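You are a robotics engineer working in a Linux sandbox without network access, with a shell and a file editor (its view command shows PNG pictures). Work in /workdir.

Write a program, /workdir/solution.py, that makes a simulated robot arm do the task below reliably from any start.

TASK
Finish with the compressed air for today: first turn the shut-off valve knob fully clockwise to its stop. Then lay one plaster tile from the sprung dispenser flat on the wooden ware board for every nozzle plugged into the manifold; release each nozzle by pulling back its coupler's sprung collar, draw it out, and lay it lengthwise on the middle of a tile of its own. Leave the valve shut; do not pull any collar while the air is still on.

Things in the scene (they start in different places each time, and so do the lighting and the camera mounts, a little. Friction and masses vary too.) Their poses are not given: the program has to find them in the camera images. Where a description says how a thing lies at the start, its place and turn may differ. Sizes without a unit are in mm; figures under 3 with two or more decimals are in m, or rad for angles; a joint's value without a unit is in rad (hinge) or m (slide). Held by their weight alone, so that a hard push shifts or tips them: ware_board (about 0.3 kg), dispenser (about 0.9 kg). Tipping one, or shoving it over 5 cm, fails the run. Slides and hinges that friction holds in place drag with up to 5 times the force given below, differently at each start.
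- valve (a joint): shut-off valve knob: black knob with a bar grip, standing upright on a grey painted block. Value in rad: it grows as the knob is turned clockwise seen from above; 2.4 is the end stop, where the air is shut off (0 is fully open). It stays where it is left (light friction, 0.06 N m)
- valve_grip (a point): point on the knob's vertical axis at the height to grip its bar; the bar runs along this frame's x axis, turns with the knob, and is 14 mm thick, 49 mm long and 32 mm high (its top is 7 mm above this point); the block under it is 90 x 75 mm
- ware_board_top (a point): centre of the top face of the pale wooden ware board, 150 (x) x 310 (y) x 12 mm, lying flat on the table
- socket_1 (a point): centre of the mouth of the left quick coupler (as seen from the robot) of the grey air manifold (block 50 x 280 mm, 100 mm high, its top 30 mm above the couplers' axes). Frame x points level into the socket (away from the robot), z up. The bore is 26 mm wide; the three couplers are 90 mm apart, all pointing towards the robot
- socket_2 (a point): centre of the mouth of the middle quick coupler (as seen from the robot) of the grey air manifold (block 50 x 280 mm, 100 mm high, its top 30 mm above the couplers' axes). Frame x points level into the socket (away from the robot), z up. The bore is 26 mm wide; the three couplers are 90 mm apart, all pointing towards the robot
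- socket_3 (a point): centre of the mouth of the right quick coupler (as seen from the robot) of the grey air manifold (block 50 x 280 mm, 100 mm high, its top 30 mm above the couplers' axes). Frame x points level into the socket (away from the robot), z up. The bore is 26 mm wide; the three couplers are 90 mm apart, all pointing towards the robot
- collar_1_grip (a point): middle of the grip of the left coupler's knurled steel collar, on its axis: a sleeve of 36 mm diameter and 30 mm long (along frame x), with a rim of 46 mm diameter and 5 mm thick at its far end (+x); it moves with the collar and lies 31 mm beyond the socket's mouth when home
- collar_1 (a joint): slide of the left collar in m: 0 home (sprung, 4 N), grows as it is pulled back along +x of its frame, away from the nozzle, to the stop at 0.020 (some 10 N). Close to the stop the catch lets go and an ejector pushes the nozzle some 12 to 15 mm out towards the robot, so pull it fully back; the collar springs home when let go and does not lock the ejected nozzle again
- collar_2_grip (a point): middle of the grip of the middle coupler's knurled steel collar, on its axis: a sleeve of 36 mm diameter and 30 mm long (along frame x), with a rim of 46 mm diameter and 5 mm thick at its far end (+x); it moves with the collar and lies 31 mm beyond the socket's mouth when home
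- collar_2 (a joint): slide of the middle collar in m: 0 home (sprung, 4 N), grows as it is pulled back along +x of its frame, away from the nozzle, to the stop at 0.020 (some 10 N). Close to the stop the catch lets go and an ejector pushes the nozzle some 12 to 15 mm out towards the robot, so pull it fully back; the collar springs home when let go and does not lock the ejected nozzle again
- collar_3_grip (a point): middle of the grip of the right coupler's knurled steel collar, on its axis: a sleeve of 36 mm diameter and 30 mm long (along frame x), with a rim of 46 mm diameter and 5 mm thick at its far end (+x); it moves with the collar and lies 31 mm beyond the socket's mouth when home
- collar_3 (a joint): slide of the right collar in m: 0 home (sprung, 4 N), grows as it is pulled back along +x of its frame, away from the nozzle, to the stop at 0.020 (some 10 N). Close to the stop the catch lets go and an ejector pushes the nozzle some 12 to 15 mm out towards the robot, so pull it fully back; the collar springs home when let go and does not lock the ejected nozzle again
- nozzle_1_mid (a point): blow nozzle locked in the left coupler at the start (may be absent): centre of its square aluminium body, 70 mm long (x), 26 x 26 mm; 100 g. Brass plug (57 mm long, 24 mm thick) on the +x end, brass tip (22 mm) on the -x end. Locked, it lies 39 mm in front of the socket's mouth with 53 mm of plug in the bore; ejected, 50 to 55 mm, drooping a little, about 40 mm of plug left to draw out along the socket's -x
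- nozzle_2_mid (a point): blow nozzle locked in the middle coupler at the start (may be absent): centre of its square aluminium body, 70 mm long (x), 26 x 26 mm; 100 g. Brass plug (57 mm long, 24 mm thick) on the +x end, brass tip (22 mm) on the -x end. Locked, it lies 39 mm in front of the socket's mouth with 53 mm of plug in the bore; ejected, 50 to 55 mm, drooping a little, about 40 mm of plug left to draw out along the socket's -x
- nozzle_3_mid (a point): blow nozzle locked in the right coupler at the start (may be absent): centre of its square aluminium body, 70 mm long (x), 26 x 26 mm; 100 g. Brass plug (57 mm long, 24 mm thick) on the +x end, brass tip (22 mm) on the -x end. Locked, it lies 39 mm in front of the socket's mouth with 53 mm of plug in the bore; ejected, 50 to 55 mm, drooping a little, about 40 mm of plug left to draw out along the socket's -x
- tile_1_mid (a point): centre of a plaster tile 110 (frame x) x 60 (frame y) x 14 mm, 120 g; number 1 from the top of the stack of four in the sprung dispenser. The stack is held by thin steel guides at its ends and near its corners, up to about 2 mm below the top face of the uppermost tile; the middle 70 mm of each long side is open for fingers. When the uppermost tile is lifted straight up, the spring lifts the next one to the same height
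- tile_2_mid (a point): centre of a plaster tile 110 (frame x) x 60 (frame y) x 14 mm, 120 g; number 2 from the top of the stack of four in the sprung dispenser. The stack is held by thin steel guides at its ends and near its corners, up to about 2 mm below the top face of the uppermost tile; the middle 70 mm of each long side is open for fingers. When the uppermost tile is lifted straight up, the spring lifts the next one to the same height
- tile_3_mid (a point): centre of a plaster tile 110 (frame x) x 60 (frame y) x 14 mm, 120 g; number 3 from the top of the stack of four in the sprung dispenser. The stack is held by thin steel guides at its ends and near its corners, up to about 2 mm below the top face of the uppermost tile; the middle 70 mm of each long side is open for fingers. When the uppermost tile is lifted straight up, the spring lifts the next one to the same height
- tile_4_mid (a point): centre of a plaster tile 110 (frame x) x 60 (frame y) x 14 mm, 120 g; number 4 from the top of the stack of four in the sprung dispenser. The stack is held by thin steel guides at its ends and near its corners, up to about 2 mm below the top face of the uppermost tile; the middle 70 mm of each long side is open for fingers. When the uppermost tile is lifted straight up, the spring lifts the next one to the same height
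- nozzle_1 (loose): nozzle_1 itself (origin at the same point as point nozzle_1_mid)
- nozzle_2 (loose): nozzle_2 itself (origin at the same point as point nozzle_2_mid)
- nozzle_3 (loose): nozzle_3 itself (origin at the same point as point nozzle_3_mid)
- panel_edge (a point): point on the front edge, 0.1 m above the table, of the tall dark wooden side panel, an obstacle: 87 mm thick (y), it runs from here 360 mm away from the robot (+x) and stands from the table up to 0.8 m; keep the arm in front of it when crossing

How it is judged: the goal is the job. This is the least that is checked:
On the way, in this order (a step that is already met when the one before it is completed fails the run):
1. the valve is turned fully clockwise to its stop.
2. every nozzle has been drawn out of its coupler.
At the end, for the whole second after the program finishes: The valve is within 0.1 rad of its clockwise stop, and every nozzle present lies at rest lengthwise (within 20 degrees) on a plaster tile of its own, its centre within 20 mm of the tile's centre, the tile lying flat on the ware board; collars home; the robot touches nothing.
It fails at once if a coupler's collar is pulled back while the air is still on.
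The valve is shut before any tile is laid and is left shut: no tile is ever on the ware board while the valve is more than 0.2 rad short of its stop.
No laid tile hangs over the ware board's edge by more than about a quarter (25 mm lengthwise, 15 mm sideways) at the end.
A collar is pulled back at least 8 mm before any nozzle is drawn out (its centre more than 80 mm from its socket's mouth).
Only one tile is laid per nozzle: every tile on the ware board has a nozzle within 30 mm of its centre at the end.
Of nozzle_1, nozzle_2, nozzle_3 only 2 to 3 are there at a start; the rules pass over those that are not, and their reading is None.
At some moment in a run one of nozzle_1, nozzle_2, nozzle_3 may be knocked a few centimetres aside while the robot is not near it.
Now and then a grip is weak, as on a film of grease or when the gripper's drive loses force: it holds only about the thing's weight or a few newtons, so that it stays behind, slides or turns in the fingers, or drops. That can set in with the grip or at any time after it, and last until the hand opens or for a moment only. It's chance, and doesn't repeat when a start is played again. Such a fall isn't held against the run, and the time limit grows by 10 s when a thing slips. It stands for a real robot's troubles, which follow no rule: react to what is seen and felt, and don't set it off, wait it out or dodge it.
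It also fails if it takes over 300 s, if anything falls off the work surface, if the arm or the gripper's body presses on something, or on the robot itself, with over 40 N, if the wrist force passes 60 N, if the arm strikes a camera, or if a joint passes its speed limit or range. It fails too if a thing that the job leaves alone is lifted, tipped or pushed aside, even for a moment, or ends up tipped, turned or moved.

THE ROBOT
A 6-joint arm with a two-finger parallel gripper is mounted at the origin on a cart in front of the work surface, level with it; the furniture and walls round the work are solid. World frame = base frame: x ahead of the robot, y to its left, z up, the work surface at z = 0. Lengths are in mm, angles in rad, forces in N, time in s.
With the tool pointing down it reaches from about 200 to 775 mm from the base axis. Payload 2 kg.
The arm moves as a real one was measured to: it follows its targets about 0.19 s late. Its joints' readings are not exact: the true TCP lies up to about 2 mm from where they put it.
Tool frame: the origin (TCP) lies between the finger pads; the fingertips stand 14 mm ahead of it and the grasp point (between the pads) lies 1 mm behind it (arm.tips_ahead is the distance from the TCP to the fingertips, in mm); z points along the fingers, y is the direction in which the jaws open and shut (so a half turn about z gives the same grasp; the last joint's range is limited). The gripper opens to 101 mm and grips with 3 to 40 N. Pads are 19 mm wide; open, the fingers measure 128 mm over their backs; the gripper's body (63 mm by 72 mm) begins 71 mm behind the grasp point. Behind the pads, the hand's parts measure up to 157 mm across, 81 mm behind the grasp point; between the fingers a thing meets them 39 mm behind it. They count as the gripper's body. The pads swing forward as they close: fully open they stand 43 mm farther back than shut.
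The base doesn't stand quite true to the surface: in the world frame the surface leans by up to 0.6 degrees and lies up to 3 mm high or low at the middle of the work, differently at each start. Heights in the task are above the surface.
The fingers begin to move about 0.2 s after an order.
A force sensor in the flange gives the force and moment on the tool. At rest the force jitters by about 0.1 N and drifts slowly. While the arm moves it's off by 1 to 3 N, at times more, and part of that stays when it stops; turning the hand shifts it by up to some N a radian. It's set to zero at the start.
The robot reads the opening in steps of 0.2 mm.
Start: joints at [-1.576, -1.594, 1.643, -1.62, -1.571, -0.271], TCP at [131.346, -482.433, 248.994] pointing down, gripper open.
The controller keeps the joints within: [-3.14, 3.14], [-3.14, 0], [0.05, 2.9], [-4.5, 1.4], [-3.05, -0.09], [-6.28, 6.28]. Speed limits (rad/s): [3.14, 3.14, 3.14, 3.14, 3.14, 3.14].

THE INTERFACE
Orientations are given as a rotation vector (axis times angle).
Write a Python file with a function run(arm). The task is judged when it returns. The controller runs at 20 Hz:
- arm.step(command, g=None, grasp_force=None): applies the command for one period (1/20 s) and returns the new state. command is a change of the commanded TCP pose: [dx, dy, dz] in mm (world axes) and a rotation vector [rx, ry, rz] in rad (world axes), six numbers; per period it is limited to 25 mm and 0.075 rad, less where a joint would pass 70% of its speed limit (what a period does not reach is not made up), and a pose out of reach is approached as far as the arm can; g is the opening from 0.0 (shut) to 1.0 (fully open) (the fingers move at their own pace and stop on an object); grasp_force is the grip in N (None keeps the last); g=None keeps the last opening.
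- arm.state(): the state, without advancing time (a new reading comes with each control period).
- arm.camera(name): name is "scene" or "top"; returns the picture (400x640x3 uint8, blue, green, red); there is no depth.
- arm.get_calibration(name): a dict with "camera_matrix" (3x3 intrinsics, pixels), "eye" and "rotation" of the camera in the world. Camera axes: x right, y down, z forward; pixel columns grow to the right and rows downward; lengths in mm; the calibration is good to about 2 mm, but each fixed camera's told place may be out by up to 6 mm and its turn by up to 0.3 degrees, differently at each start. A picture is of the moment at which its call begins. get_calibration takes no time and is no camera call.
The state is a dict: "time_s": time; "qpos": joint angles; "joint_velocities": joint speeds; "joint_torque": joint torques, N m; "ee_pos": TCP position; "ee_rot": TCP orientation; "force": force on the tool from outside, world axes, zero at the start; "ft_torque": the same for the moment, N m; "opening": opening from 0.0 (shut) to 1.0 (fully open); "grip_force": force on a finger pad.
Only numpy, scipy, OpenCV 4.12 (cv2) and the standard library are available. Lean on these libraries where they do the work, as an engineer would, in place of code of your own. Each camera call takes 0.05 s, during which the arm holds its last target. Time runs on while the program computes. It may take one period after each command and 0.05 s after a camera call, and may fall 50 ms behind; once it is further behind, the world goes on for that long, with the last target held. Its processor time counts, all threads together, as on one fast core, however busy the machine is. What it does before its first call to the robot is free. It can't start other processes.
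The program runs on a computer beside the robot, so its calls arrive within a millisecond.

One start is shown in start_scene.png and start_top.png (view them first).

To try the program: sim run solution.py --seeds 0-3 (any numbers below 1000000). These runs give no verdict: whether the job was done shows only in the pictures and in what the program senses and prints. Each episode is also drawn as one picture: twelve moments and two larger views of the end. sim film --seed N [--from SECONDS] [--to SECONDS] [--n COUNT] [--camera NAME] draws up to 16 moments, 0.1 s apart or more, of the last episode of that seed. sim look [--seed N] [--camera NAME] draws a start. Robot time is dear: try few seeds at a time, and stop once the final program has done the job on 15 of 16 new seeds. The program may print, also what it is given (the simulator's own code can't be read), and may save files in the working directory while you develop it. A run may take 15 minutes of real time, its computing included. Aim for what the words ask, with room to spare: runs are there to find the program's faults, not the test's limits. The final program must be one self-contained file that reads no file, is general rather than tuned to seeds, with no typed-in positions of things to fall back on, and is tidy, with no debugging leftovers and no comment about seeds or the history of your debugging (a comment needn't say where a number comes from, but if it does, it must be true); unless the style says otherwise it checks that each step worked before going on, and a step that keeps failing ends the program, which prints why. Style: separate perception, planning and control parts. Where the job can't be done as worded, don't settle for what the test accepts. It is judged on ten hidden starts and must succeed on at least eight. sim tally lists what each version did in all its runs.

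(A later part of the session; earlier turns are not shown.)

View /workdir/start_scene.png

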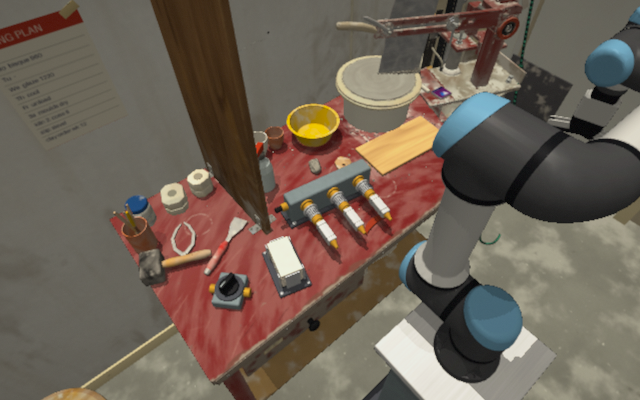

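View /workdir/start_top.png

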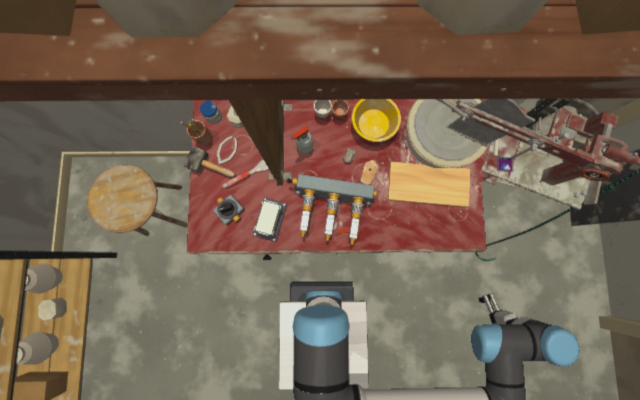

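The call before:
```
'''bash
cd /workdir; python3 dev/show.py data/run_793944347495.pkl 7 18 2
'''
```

```text
7.02 alve/turn_valve/pinch/wait [436.11 332.98  69.05  -0.96] [-0.08 -0.09  0.08] F [-2.4 -2.2  4.1] Mz 0.04 gap 14.2 gf 2.29
7.12 alve/turn_valve/pinch/wait [436.11 332.98  69.05  -0.96] [-0.1  -0.09  0.08] F [-2.3 -1.8  3.6] Mz 0.04 gap 14.2 gf 2.33
7.22 rn_valve/pinch/shift/glide [435.96 332.88  69.05  -0.96] [ 0.05 -0.03  0.11] F [-1.8 -1.4  3.4] Mz 0.04 gap 14.2 gf 2.35
7.32 alve/turn_valve/pinch/wait [435.89 332.83  69.05  -0.96] [0.08 0.02 0.12] F [-1.1 -1.3  2.9] Mz 0.04 gap 14.2 gf 2.40
7.42 alve/turn_valve/pinch/wait [435.89 332.83  69.05  -0.96] [0.04 0.01 0.11] F [-0.7 -1.   2.1] Mz 0.05 gap 14.0 gf 2.45
7.52 alve/turn_valve/pinch/wait [435.89 332.83  69.05  -0.96] [ 0.01 -0.    0.1 ] F [-0.4 -0.7  2. ] Mz 0.04 gap 14.0 gf 2.47
7.62 hut_valve/turn_valve/pinch [435.89 332.83  69.05  -0.96] [0.07 0.02 0.38] F [-2.5 -1.4  6.4] Mz -0.06 gap 12.4 gf 37.78
7.72 alve/turn_valve/pinch/wait [435.89 332.83  69.05  -0.96] [0.09 0.01 0.4 ] F [-2.1 -1.4  7.2] Mz -0.05 gap 12.4 gf 37.91
7.82 alve/turn_valve/pinch/wait [435.89 332.83  69.05  -0.96] [0.12 0.03 0.42] F [-2.1 -1.4  7.2] Mz -0.05 gap 12.4 gf 37.90
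7.92 alve/turn_valve/pinch/wait [435.89 332.83  69.05  -0.96] [0.04 0.05 0.38] F [-2.2 -1.4  7. ] Mz -0.05 gap 12.4 gf 37.90
8.02 alve/turn_valve/pinch/wait [435.89 332.83  69.05  -0.96] [0.08 0.03 0.41] F [-2.1 -1.4  7.2] Mz -0.05 gap 12.4 gf 37.90
8.12 shut_valve/turn_valve [435.86 332.82  69.2   -0.97] [0.1  0.07 0.28] F [-2.1 -1.4  6.9] Mz -0.02 gap 12.4 gf 37.79
8.22 shut_valve/turn_valve [435.84 332.82  69.33  -0.99] [0.11 0.03 0.14] F [-0.9 -0.7  4.6] Mz 0.08 gap 12.4 gf 37.56
8.32 shut_valve/turn_valve [435.84 332.82  69.4   -1.01] [0.11 0.04 0.07] F [ 0.1 -0.5  2.5] Mz 0.09 gap 12.4 gf 37.22
8.42 shut_valve/turn_valve [435.84 332.82  69.43  -1.03] [0.2  0.07 0.08] F [1.6 0.4 0.8] Mz 0.10 gap 12.4 gf 36.93
8.52 shut_valve/turn_valve [435.86 332.82  69.43  -1.05] [0.23 0.1  0.08] F [ 2.4  1.1 -0.8] Mz 0.11 gap 12.4 gf 36.73
8.62 shut_valve/turn_valve [435.9  332.82  69.42  -1.08] [0.25 0.12 0.06] F [ 3.6  1.8 -2.3] Mz 0.11 gap 12.4 gf 36.60
8.72 shut_valve/turn_valve [435.97 332.84  69.39  -1.1 ] [0.29 0.17 0.15] F [ 4.3  2.1 -3.1] Mz 0.11 gap 12.4 gf 36.50
8.82 shut_valve/turn_valve [436.06 332.87  69.34  -1.13] [0.34 0.21 0.25] F [ 5.   2.3 -3.2] Mz 0.12 gap 12.4 gf 36.46
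8.92 shut_valve/turn_valve [436.15 332.91  69.28  -1.16] [0.37 0.26 0.27] F [ 5.   2.9 -3.6] Mz 0.11 gap 12.4 gf 36.45
9.02 shut_valve/turn_valve [436.26 332.95  69.22  -1.2 ] [0.41 0.24 0.33] F [ 6.   2.8 -3.9] Mz 0.12 gap 12.4 gf 36.46
9.12 shut_valve/turn_valve [436.38 333.    69.16  -1.23] [0.47 0.26 0.39] F [ 6.2  2.9 -3.2] Mz 0.12 gap 12.4 gf 36.48
9.22 shut_valve/turn_valve [436.51 333.05  69.1   -1.27] [0.52 0.3  0.4 ] F [ 6.8  3.4 -2.8] Mz 0.12 gap 12.4 gf 36.51
9.32 shut_valve/turn_valve [436.64 333.11  69.05  -1.3 ] [0.57 0.3  0.48] F [ 6.9  3.7 -3.1] Mz 0.13 gap 12.4 gf 36.54
9.42 shut_valve/turn_valve [436.79 333.17  69.01  -1.34] [0.63 0.33 0.5 ] F [ 7.2  3.6 -3.2] Mz 0.12 gap 12.4 gf 36.55
9.52 shut_valve/turn_valve [436.94 333.23  68.95  -1.38] [0.67 0.34 0.54] F [ 7.6  3.5 -2.8] Mz 0.14 gap 12.4 gf 36.56
9.62 shut_valve/turn_valve [437.11 333.28  68.91  -1.42] [0.75 0.33 0.58] F [ 7.9  3.5 -2.5] Mz 0.12 gap 12.4 gf 36.58
9.72 shut_valve/turn_valve [437.28 333.34  68.87  -1.46] [0.82 0.31 0.62] F [ 8.4  3.2 -2.5] Mz 0.11 gap 12.4 gf 36.59
9.82 shut_valve/turn_valve [437.46 333.39  68.84  -1.49] [0.88 0.31 0.65] F [ 8.6  2.9 -2.2] Mz 0.12 gap 12.4 gf 36.61
9.92 shut_valve/turn_valve [437.64 333.43  68.81  -1.53] [0.92 0.3  0.68] F [ 8.3  2.7 -2.6] Mz 0.12 gap 12.4 gf 36.62
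10.02 shut_valve/turn_valve [437.82 333.47  68.77  -1.57] [0.96 0.28 0.72] F [ 8.8  2.7 -2.5] Mz 0.12 gap 12.4 gf 36.63
10.12 shut_valve/turn_valve [438.01 333.51  68.74  -1.6 ] [0.98 0.26 0.72] F [ 8.9  2.1 -1.8] Mz 0.12 gap 12.4 gf 36.65
10.22 shut_valve/turn_valve [438.2  333.54  68.72  -1.64] [1.   0.29 0.7 ] F [ 9.2  1.6 -1.7] Mz 0.12 gap 12.4 gf 36.67
10.32 shut_valve/turn_valve [438.4  333.55  68.71  -1.67] [1.04 0.26 0.74] F [ 9.2  1.4 -1.6] Mz 0.11 gap 12.4 gf 36.69
10.42 shut_valve/turn_valve [438.59 333.56  68.7   -1.71] [1.08 0.27 0.76] F [ 9.   1.5 -1.7] Mz 0.11 gap 12.4 gf 36.72
10.52 shut_valve/turn_valve [438.78 333.57  68.68  -1.75] [1.13 0.23 0.77] F [ 9.3  1.  -1.5] Mz 0.11 gap 12.4 gf 36.76
10.62 shut_valve/turn_valve [438.98 333.57  68.67  -1.78] [1.18 0.21 0.79] F [ 9.6  1.  -1.8] Mz 0.11 gap 12.4 gf 36.77
10.72 shut_valve/turn_valve [439.18 333.57  68.65  -1.82] [1.19 0.17 0.8 ] F [ 8.9  0.4 -1.2] Mz 0.11 gap 12.4 gf 36.80
10.82 shut_valve/turn_valve [439.37 333.57  68.65  -1.85] [1.22 0.13 0.78] F [ 9.   0.6 -1.3] Mz 0.11 gap 12.4 gf 36.82
10.92 shut_valve/turn_valve [439.56 333.57  68.64  -1.89] [1.25 0.1  0.79] F [ 9.3  0.1 -1.2] Mz 0.11 gap 12.4 gf 36.83
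11.02 shut_valve/turn_valve [439.76 333.57  68.64  -1.93] [1.32 0.06 0.83] F [ 9.2 -0.4 -1.1] Mz 0.10 gap 12.4 gf 36.84
11.12 shut_valve/turn_valve [439.95 333.57  68.64  -1.96] [ 1.36 -0.    0.83] F [ 9.3 -0.9 -1.2] Mz 0.10 gap 12.4 gf 36.85
11.22 shut_valve/turn_valve [440.15 333.57  68.63  -2.  ] [ 1.33 -0.06  0.77] F [ 9.2 -1.3 -0.8] Mz 0.11 gap 12.4 gf 36.87
11.32 shut_valve/turn_valve [440.35 333.56  68.63  -2.04] [ 1.36 -0.08  0.81] F [ 9.2 -1.4 -0.7] Mz 0.11 gap 12.4 gf 36.89
11.42 shut_valve/turn_valve [440.54 333.54  68.63  -2.07] [ 1.39 -0.13  0.83] F [ 9.2 -2.4 -1. ] Mz 0.11 gap 12.4 gf 36.91
11.52 shut_valve/turn_valve [440.74 333.5   68.63  -2.11] [ 1.4  -0.18  0.81] F [ 9.1 -3.3 -0.6] Mz 0.11 gap 12.4 gf 36.94
11.62 shut_valve/turn_valve [440.93 333.45  68.63  -2.14] [ 1.4  -0.24  0.76] F [ 8.2 -3.5 -0.6] Mz 0.10 gap 12.4 gf 36.97
11.72 shut_valve/turn_valve [441.11 333.38  68.63  -2.18] [ 1.47 -0.25  0.82] F [ 8.5 -4.3 -0.2] Mz 0.11 gap 12.4 gf 36.99
11.82 shut_valve/turn_valve [441.29 333.3   68.63  -2.21] [ 1.47 -0.28  0.78] F [ 8.4 -4.3 -0.2] Mz 0.10 gap 12.4 gf 37.00
11.92 shut_valve/turn_valve [441.46 333.22  68.63  -2.25] [ 1.47 -0.33  0.78] F [ 8.2 -4.5  0. ] Mz 0.11 gap 12.4 gf 37.02
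12.02 shut_valve/turn_valve [441.64 333.13  68.63  -2.29] [ 1.51 -0.35  0.81] F [ 8.8 -5.3 -0. ] Mz 0.11 gap 12.4 gf 37.04
12.12 shut_valve/turn_valve [441.82 333.02  68.63  -2.32] [ 1.49 -0.38  0.78] F [ 8.1 -5.1  0.1] Mz 0.11 gap 12.4 gf 37.06
12.22 shut_valve/turn_valve [441.99 332.92  68.63  -2.35] [ 1.58 -0.43  0.82] F [ 8.  -5.4  0.6] Mz 0.11 gap 12.4 gf 37.09
12.32 shut_valve/turn_valve [442.15 332.82  68.63  -2.39] [ 1.5  -0.45  0.77] F [ 7.5 -6.   0.6] Mz 0.11 gap 12.4 gf 37.12
12.42 shut_valve/turn_valve [442.3  332.7   68.63  -2.42] [ 1.56 -0.48  0.8 ] F [ 7.1 -6.5  1.3] Mz 0.10 gap 12.4 gf 37.15
12.52 shut_valve/turn_valve [442.45 332.57  68.64  -2.46] [ 1.54 -0.49  0.78] F [ 6.8 -6.2  1.8] Mz 0.10 gap 12.4 gf 37.17
12.62 shut_valve/turn_valve [442.59 332.44  68.65  -2.49] [ 1.57 -0.49  0.78] F [ 7.1 -6.5  1.4] Mz 0.11 gap 12.4 gf 37.18
12.72 shut_valve/turn_valve [442.74 332.31  68.67  -2.53] [ 1.6  -0.56  0.77] F [ 6.5 -7.2  1.5] Mz 0.11 gap 12.4 gf 37.18
12.82 shut_valve/turn_valve [442.87 332.15  68.68  -2.56] [ 1.58 -0.56  0.73] F [ 6.9 -7.1  1.1] Mz 0.11 gap 12.4 gf 37.19
12.92 shut_valve/turn_valve [443.01 332.01  68.68  -2.57] [ 1.56 -0.6   0.72] F [ 6.7 -7.2  1.4] Mz 0.11 gap 12.4 gf 37.20
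13.02 shut_valve/turn_valve [443.14 331.86  68.69  -2.58] [ 1.56 -0.61  0.7 ] F [ 6.  -7.5  1.5] Mz 0.11 gap 12.4 gf 37.23
13.12 shut_valve/turn_valve [443.26 331.71  68.7   -2.59] [ 1.51 -0.54  0.74] F [ 5.6 -6.6  1.6] Mz 0.11 gap 12.4 gf 37.26
13.22 shut_valve/turn_valve [443.36 331.58  68.72  -2.6 ] [ 1.45 -0.52  0.69] F [ 5.1 -6.4  1.9] Mz 0.10 gap 12.4 gf 37.27
13.32 shut_valve/turn_valve [443.46 331.46  68.74  -2.61] [ 1.43 -0.46  0.69] F [ 4.7 -5.4  1.7] Mz 0.09 gap 12.4 gf 37.27
13.42 shut_valve/turn_valve [443.54 331.35  68.75  -2.62] [ 1.41 -0.44  0.66] F [ 4.2 -5.4  1.6] Mz 0.09 gap 12.4 gf 37.26
13.52 shut_valve/turn_valve [443.62 331.25  68.77  -2.63] [ 1.37 -0.42  0.64] F [ 4.1 -4.7  1.7] Mz 0.08 gap 12.4 gf 37.25
13.62 shut_valve/turn_valve [443.7  331.16  68.78  -2.64] [ 1.34 -0.4   0.65] F [ 3.7 -4.8  1.2] Mz 0.08 gap 12.4 gf 37.23
13.72 shut_valve/turn_valve [443.76 331.07  68.79  -2.65] [ 1.32 -0.35  0.67] F [ 3.3 -4.6  1. ] Mz 0.08 gap 12.4 gf 37.22
13.82 shut_valve/turn_valve [443.83 330.99  68.79  -2.66] [ 1.31 -0.38  0.65] F [ 3.7 -4.4  0.8] Mz 0.08 gap 12.4 gf 37.22
13.92 shut_valve/turn_valve [443.89 330.91  68.79  -2.68] [ 1.29 -0.4   0.62] F [ 3.1 -4.   1.2] Mz 0.08 gap 12.4 gf 37.23
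14.02 shut_valve/turn_valve [443.94 330.84  68.79  -2.69] [ 1.28 -0.37  0.62] F [ 3.1 -4.3  1.1] Mz 0.08 gap 12.4 gf 37.24
14.12 shut_valve/turn_valve [443.98 330.76  68.8   -2.7 ] [ 1.29 -0.34  0.65] F [ 2.9 -4.2  1.4] Mz 0.08 gap 12.4 gf 37.24
14.22 shut_valve/turn_valve [444.03 330.68  68.82  -2.71] [ 1.26 -0.34  0.6 ] F [ 2.9 -4.1  1.3] Mz 0.08 gap 12.4 gf 37.24
14.32 shut_valve/turn_valve [444.07 330.61  68.83  -2.72] [ 1.24 -0.35  0.59] F [ 2.3 -3.8  1.5] Mz 0.35 gap 12.4 gf 37.62
14.42 shut_valve/turn_valve/wait [444.09 330.57  68.83  -2.73] [ 1.24 -0.32  0.61] F [ 2.  -3.6  1.3] Mz 0.60 gap 12.4 gf 39.02
14.52 shut_valve/turn_valve/wait [444.09 330.57  68.83  -2.73] [ 1.25 -0.36  0.64] F [ 1.9 -3.2  1.4] Mz 0.76 gap 12.4 gf 40.79
14.62 turn_valve/release/fingers [444.09 330.57  68.83  -2.73] [ 1.26 -0.37  0.6 ] F [ 2.1 -3.1  1.3] Mz 0.83 gap 12.4 gf 41.77
14.72 turn_valve/release/fingers [444.09 330.57  68.83  -2.73] [ 1.25 -0.34  0.63] F [ 2.1 -3.3  1.5] Mz 0.86 gap 12.4 gf 42.19
14.82 turn_valve/release/fingers [444.09 330.57  68.83  -2.73] [ 0.61 -0.24  0.24] F [-6.3  0.2 -0.3] Mz -0.04 gap 17.5 gf 0.00
14.92 turn_valve/release/fingers [444.09 330.57  68.83  -2.73] [ 0.   -0.03 -0.01] F [-6.1 -0.3 -0.3] Mz -0.04 gap 30.1 gf 0.00
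15.02 turn_valve/release/fingers [444.09 330.57  68.83  -2.73] [-0.   -0.02 -0.02] F [-6.  -0.7 -0.3] Mz -0.04 gap 39.9 gf 0.00
15.12 lve/pinch/tare/settle/wait [444.09 330.57  68.83  -2.73] [-0.01 -0.01 -0.04] F [-6.2 -0.3 -0.4] Mz -0.04 gap 39.9 gf 0.00
15.22 alve/turn_valve/pinch/tare [444.09 330.57  68.83  -2.73] [-0.03  0.03 -0.  ] F [-6.1 -0.3 -0.4] Mz -0.05 gap 39.9 gf 0.00
15.32 alve/turn_valve/pinch/tare [444.09 330.57  68.83  -2.73] [0.01 0.01 0.01] F [-5.9 -0.3 -0.4] Mz -0.05 gap 39.9 gf 0.00
15.42 e/turn_valve/pinch/fingers [444.09 330.57  68.83  -2.73] [-0.04 -0.   -0.02] F [ 0.1 -0.2 -0. ] Mz -0.00 gap 39.9 gf 0.00
15.52 e/turn_valve/pinch/fingers [444.09 330.57  68.83  -2.73] [0.   0.01 0.01] F [ 0.2 -0.1 -0.1] Mz 0.00 gap 39.9 gf 0.00
15.62 e/turn_valve/pinch/fingers [444.09 330.57  68.83  -2.73] [0.02 0.02 0.03] F [ 0.1 -0.1 -0.1] Mz -0.00 gap 28.7 gf 0.00
15.72 e/turn_valve/pinch/fingers [444.09 330.57  68.83  -2.73] [0.02 0.   0.01] F [ 1.  -4.8  4.8] Mz 0.05 gap 16.1 gf 3.17
15.82 e/turn_valve/pinch/fingers [444.09 330.57  68.83  -2.73] [ 0.29 -0.51  0.15] F [ 0.4 -5.   2.9] Mz 0.02 gap 15.2 gf 2.31
15.92 rn_valve/pinch/shift/glide [444.2  330.32  68.83  -2.73] [ 0.21 -0.27  0.19] F [ 0.3 -4.8  3.1] Mz 0.03 gap 15.2 gf 2.32
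16.02 rn_valve/pinch/shift/glide [444.42 329.82  68.83  -2.73] [0.04 0.1  0.17] F [ 0.1 -4.9  3.5] Mz 0.03 gap 14.9 gf 2.27
16.12 alve/turn_valve/pinch/wait [444.42 329.82  68.83  -2.73] [ 0.08 -0.05  0.2 ] F [-0.6 -3.5  3.2] Mz 0.03 gap 14.7 gf 2.30
16.22 alve/turn_valve/pinch/wait [444.42 329.82  68.83  -2.73] [ 0.11 -0.13  0.19] F [-0.8 -2.8  3.3] Mz 0.03 gap 14.7 gf 2.30
16.32 alve/turn_valve/pinch/wait [444.42 329.82  68.83  -2.73] [ 0.1  -0.12  0.15] F [-0.8 -2.1  3.2] Mz 0.02 gap 14.7 gf 2.31
16.42 rn_valve/pinch/shift/glide [444.53 329.55  68.83  -2.73] [-0.01  0.11  0.19] F [-0.9 -1.9  3. ] Mz 0.03 gap 14.7 gf 2.31
16.52 alve/turn_valve/pinch/wait [444.59 329.42  68.83  -2.73] [-0.05  0.2   0.17] F [-1.4 -1.2  3. ] Mz 0.03 gap 14.7 gf 2.32
16.62 alve/turn_valve/pinch/wait [444.59 329.42  68.83  -2.73] [-0.01  0.15  0.18] F [-1.3 -0.2  3. ] Mz 0.04 gap 14.7 gf 2.38
16.72 alve/turn_valve/pinch/wait [444.59 329.42  68.83  -2.73] [-0.01  0.17  0.2 ] F [-1.5  0.   3. ] Mz 0.04 gap 14.7 gf 2.37
16.82 hut_valve/turn_valve/pinch [444.59 329.42  68.83  -2.73] [0.02 0.12 0.24] F [-2.5 -0.6  4.9] Mz 0.17 gap 14.0 gf 11.80
16.92 alve/turn_valve/pinch/wait [444.59 329.42  68.83  -2.73] [0.03 0.15 0.3 ] F [-2.2 -0.5  4.7] Mz 0.17 gap 14.0 gf 11.76
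17.02 alve/turn_valve/pinch/wait [444.59 329.42  68.83  -2.73] [0.04 0.13 0.31] F [-2.2 -0.5  4.6] Mz 0.17 gap 14.0 gf 11.76
17.12 alve/turn_valve/pinch/wait [444.59 329.42  68.83  -2.73] [0.05 0.11 0.27] F [-2.2 -0.6  4.6] Mz 0.17 gap 14.0 gf 11.76
17.22 alve/turn_valve/pinch/wait [444.59 329.42  68.83  -2.73] [-0.01  0.13  0.26] F [-2.3 -0.6  4.7] Mz 0.17 gap 14.0 gf 11.76
17.32 turn_valve/release/fingers [444.59 329.42  68.83  -2.73] [0.04 0.15 0.3 ] F [-2.2 -0.5  4.8] Mz 0.17 gap 14.0 gf 11.76
17.42 turn_valve/release/fingers [444.59 329.42  68.83  -2.73] [0.01 0.13 0.27] F [-2.3 -0.4  4.6] Mz 0.17 gap 14.0 gf 11.76
17.52 turn_valve/release/fingers [444.59 329.42  68.83  -2.73] [0.   0.01 0.04] F [-0.1 -0.3  0.1] Mz 0.00 gap 25.4 gf 0.00
17.62 turn_valve/release/fingers [444.59 329.42  68.83  -2.73] [-0.02  0.03  0.01] F [-0.3 -0.2  0.2] Mz 0.00 gap 38.3 gf 0.00
17.72 look/look/to_z/shift/glide [444.59 329.42  71.33  -2.73] [-0.01  0.02 -2.46] F [-0.2 -0.1 -0. ] Mz -0.00 gap 39.9 gf 0.00
17.82 look/look/to_z/shift/glide [444.59 329.42  83.83  -2.73] [ -0.12  -0.05 -13.62] F [-0.1 -0.2 -1. ] Mz 0.01 gap 39.9 gf 0.00
17.92 look/look/to_z/shift/glide [444.59 329.42  98.83  -2.73] [ -0.15  -0.08 -22.  ] F [ 0.4 -0.2 -1. ] Mz 0.01 gap 39.9 gf 0.00
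```

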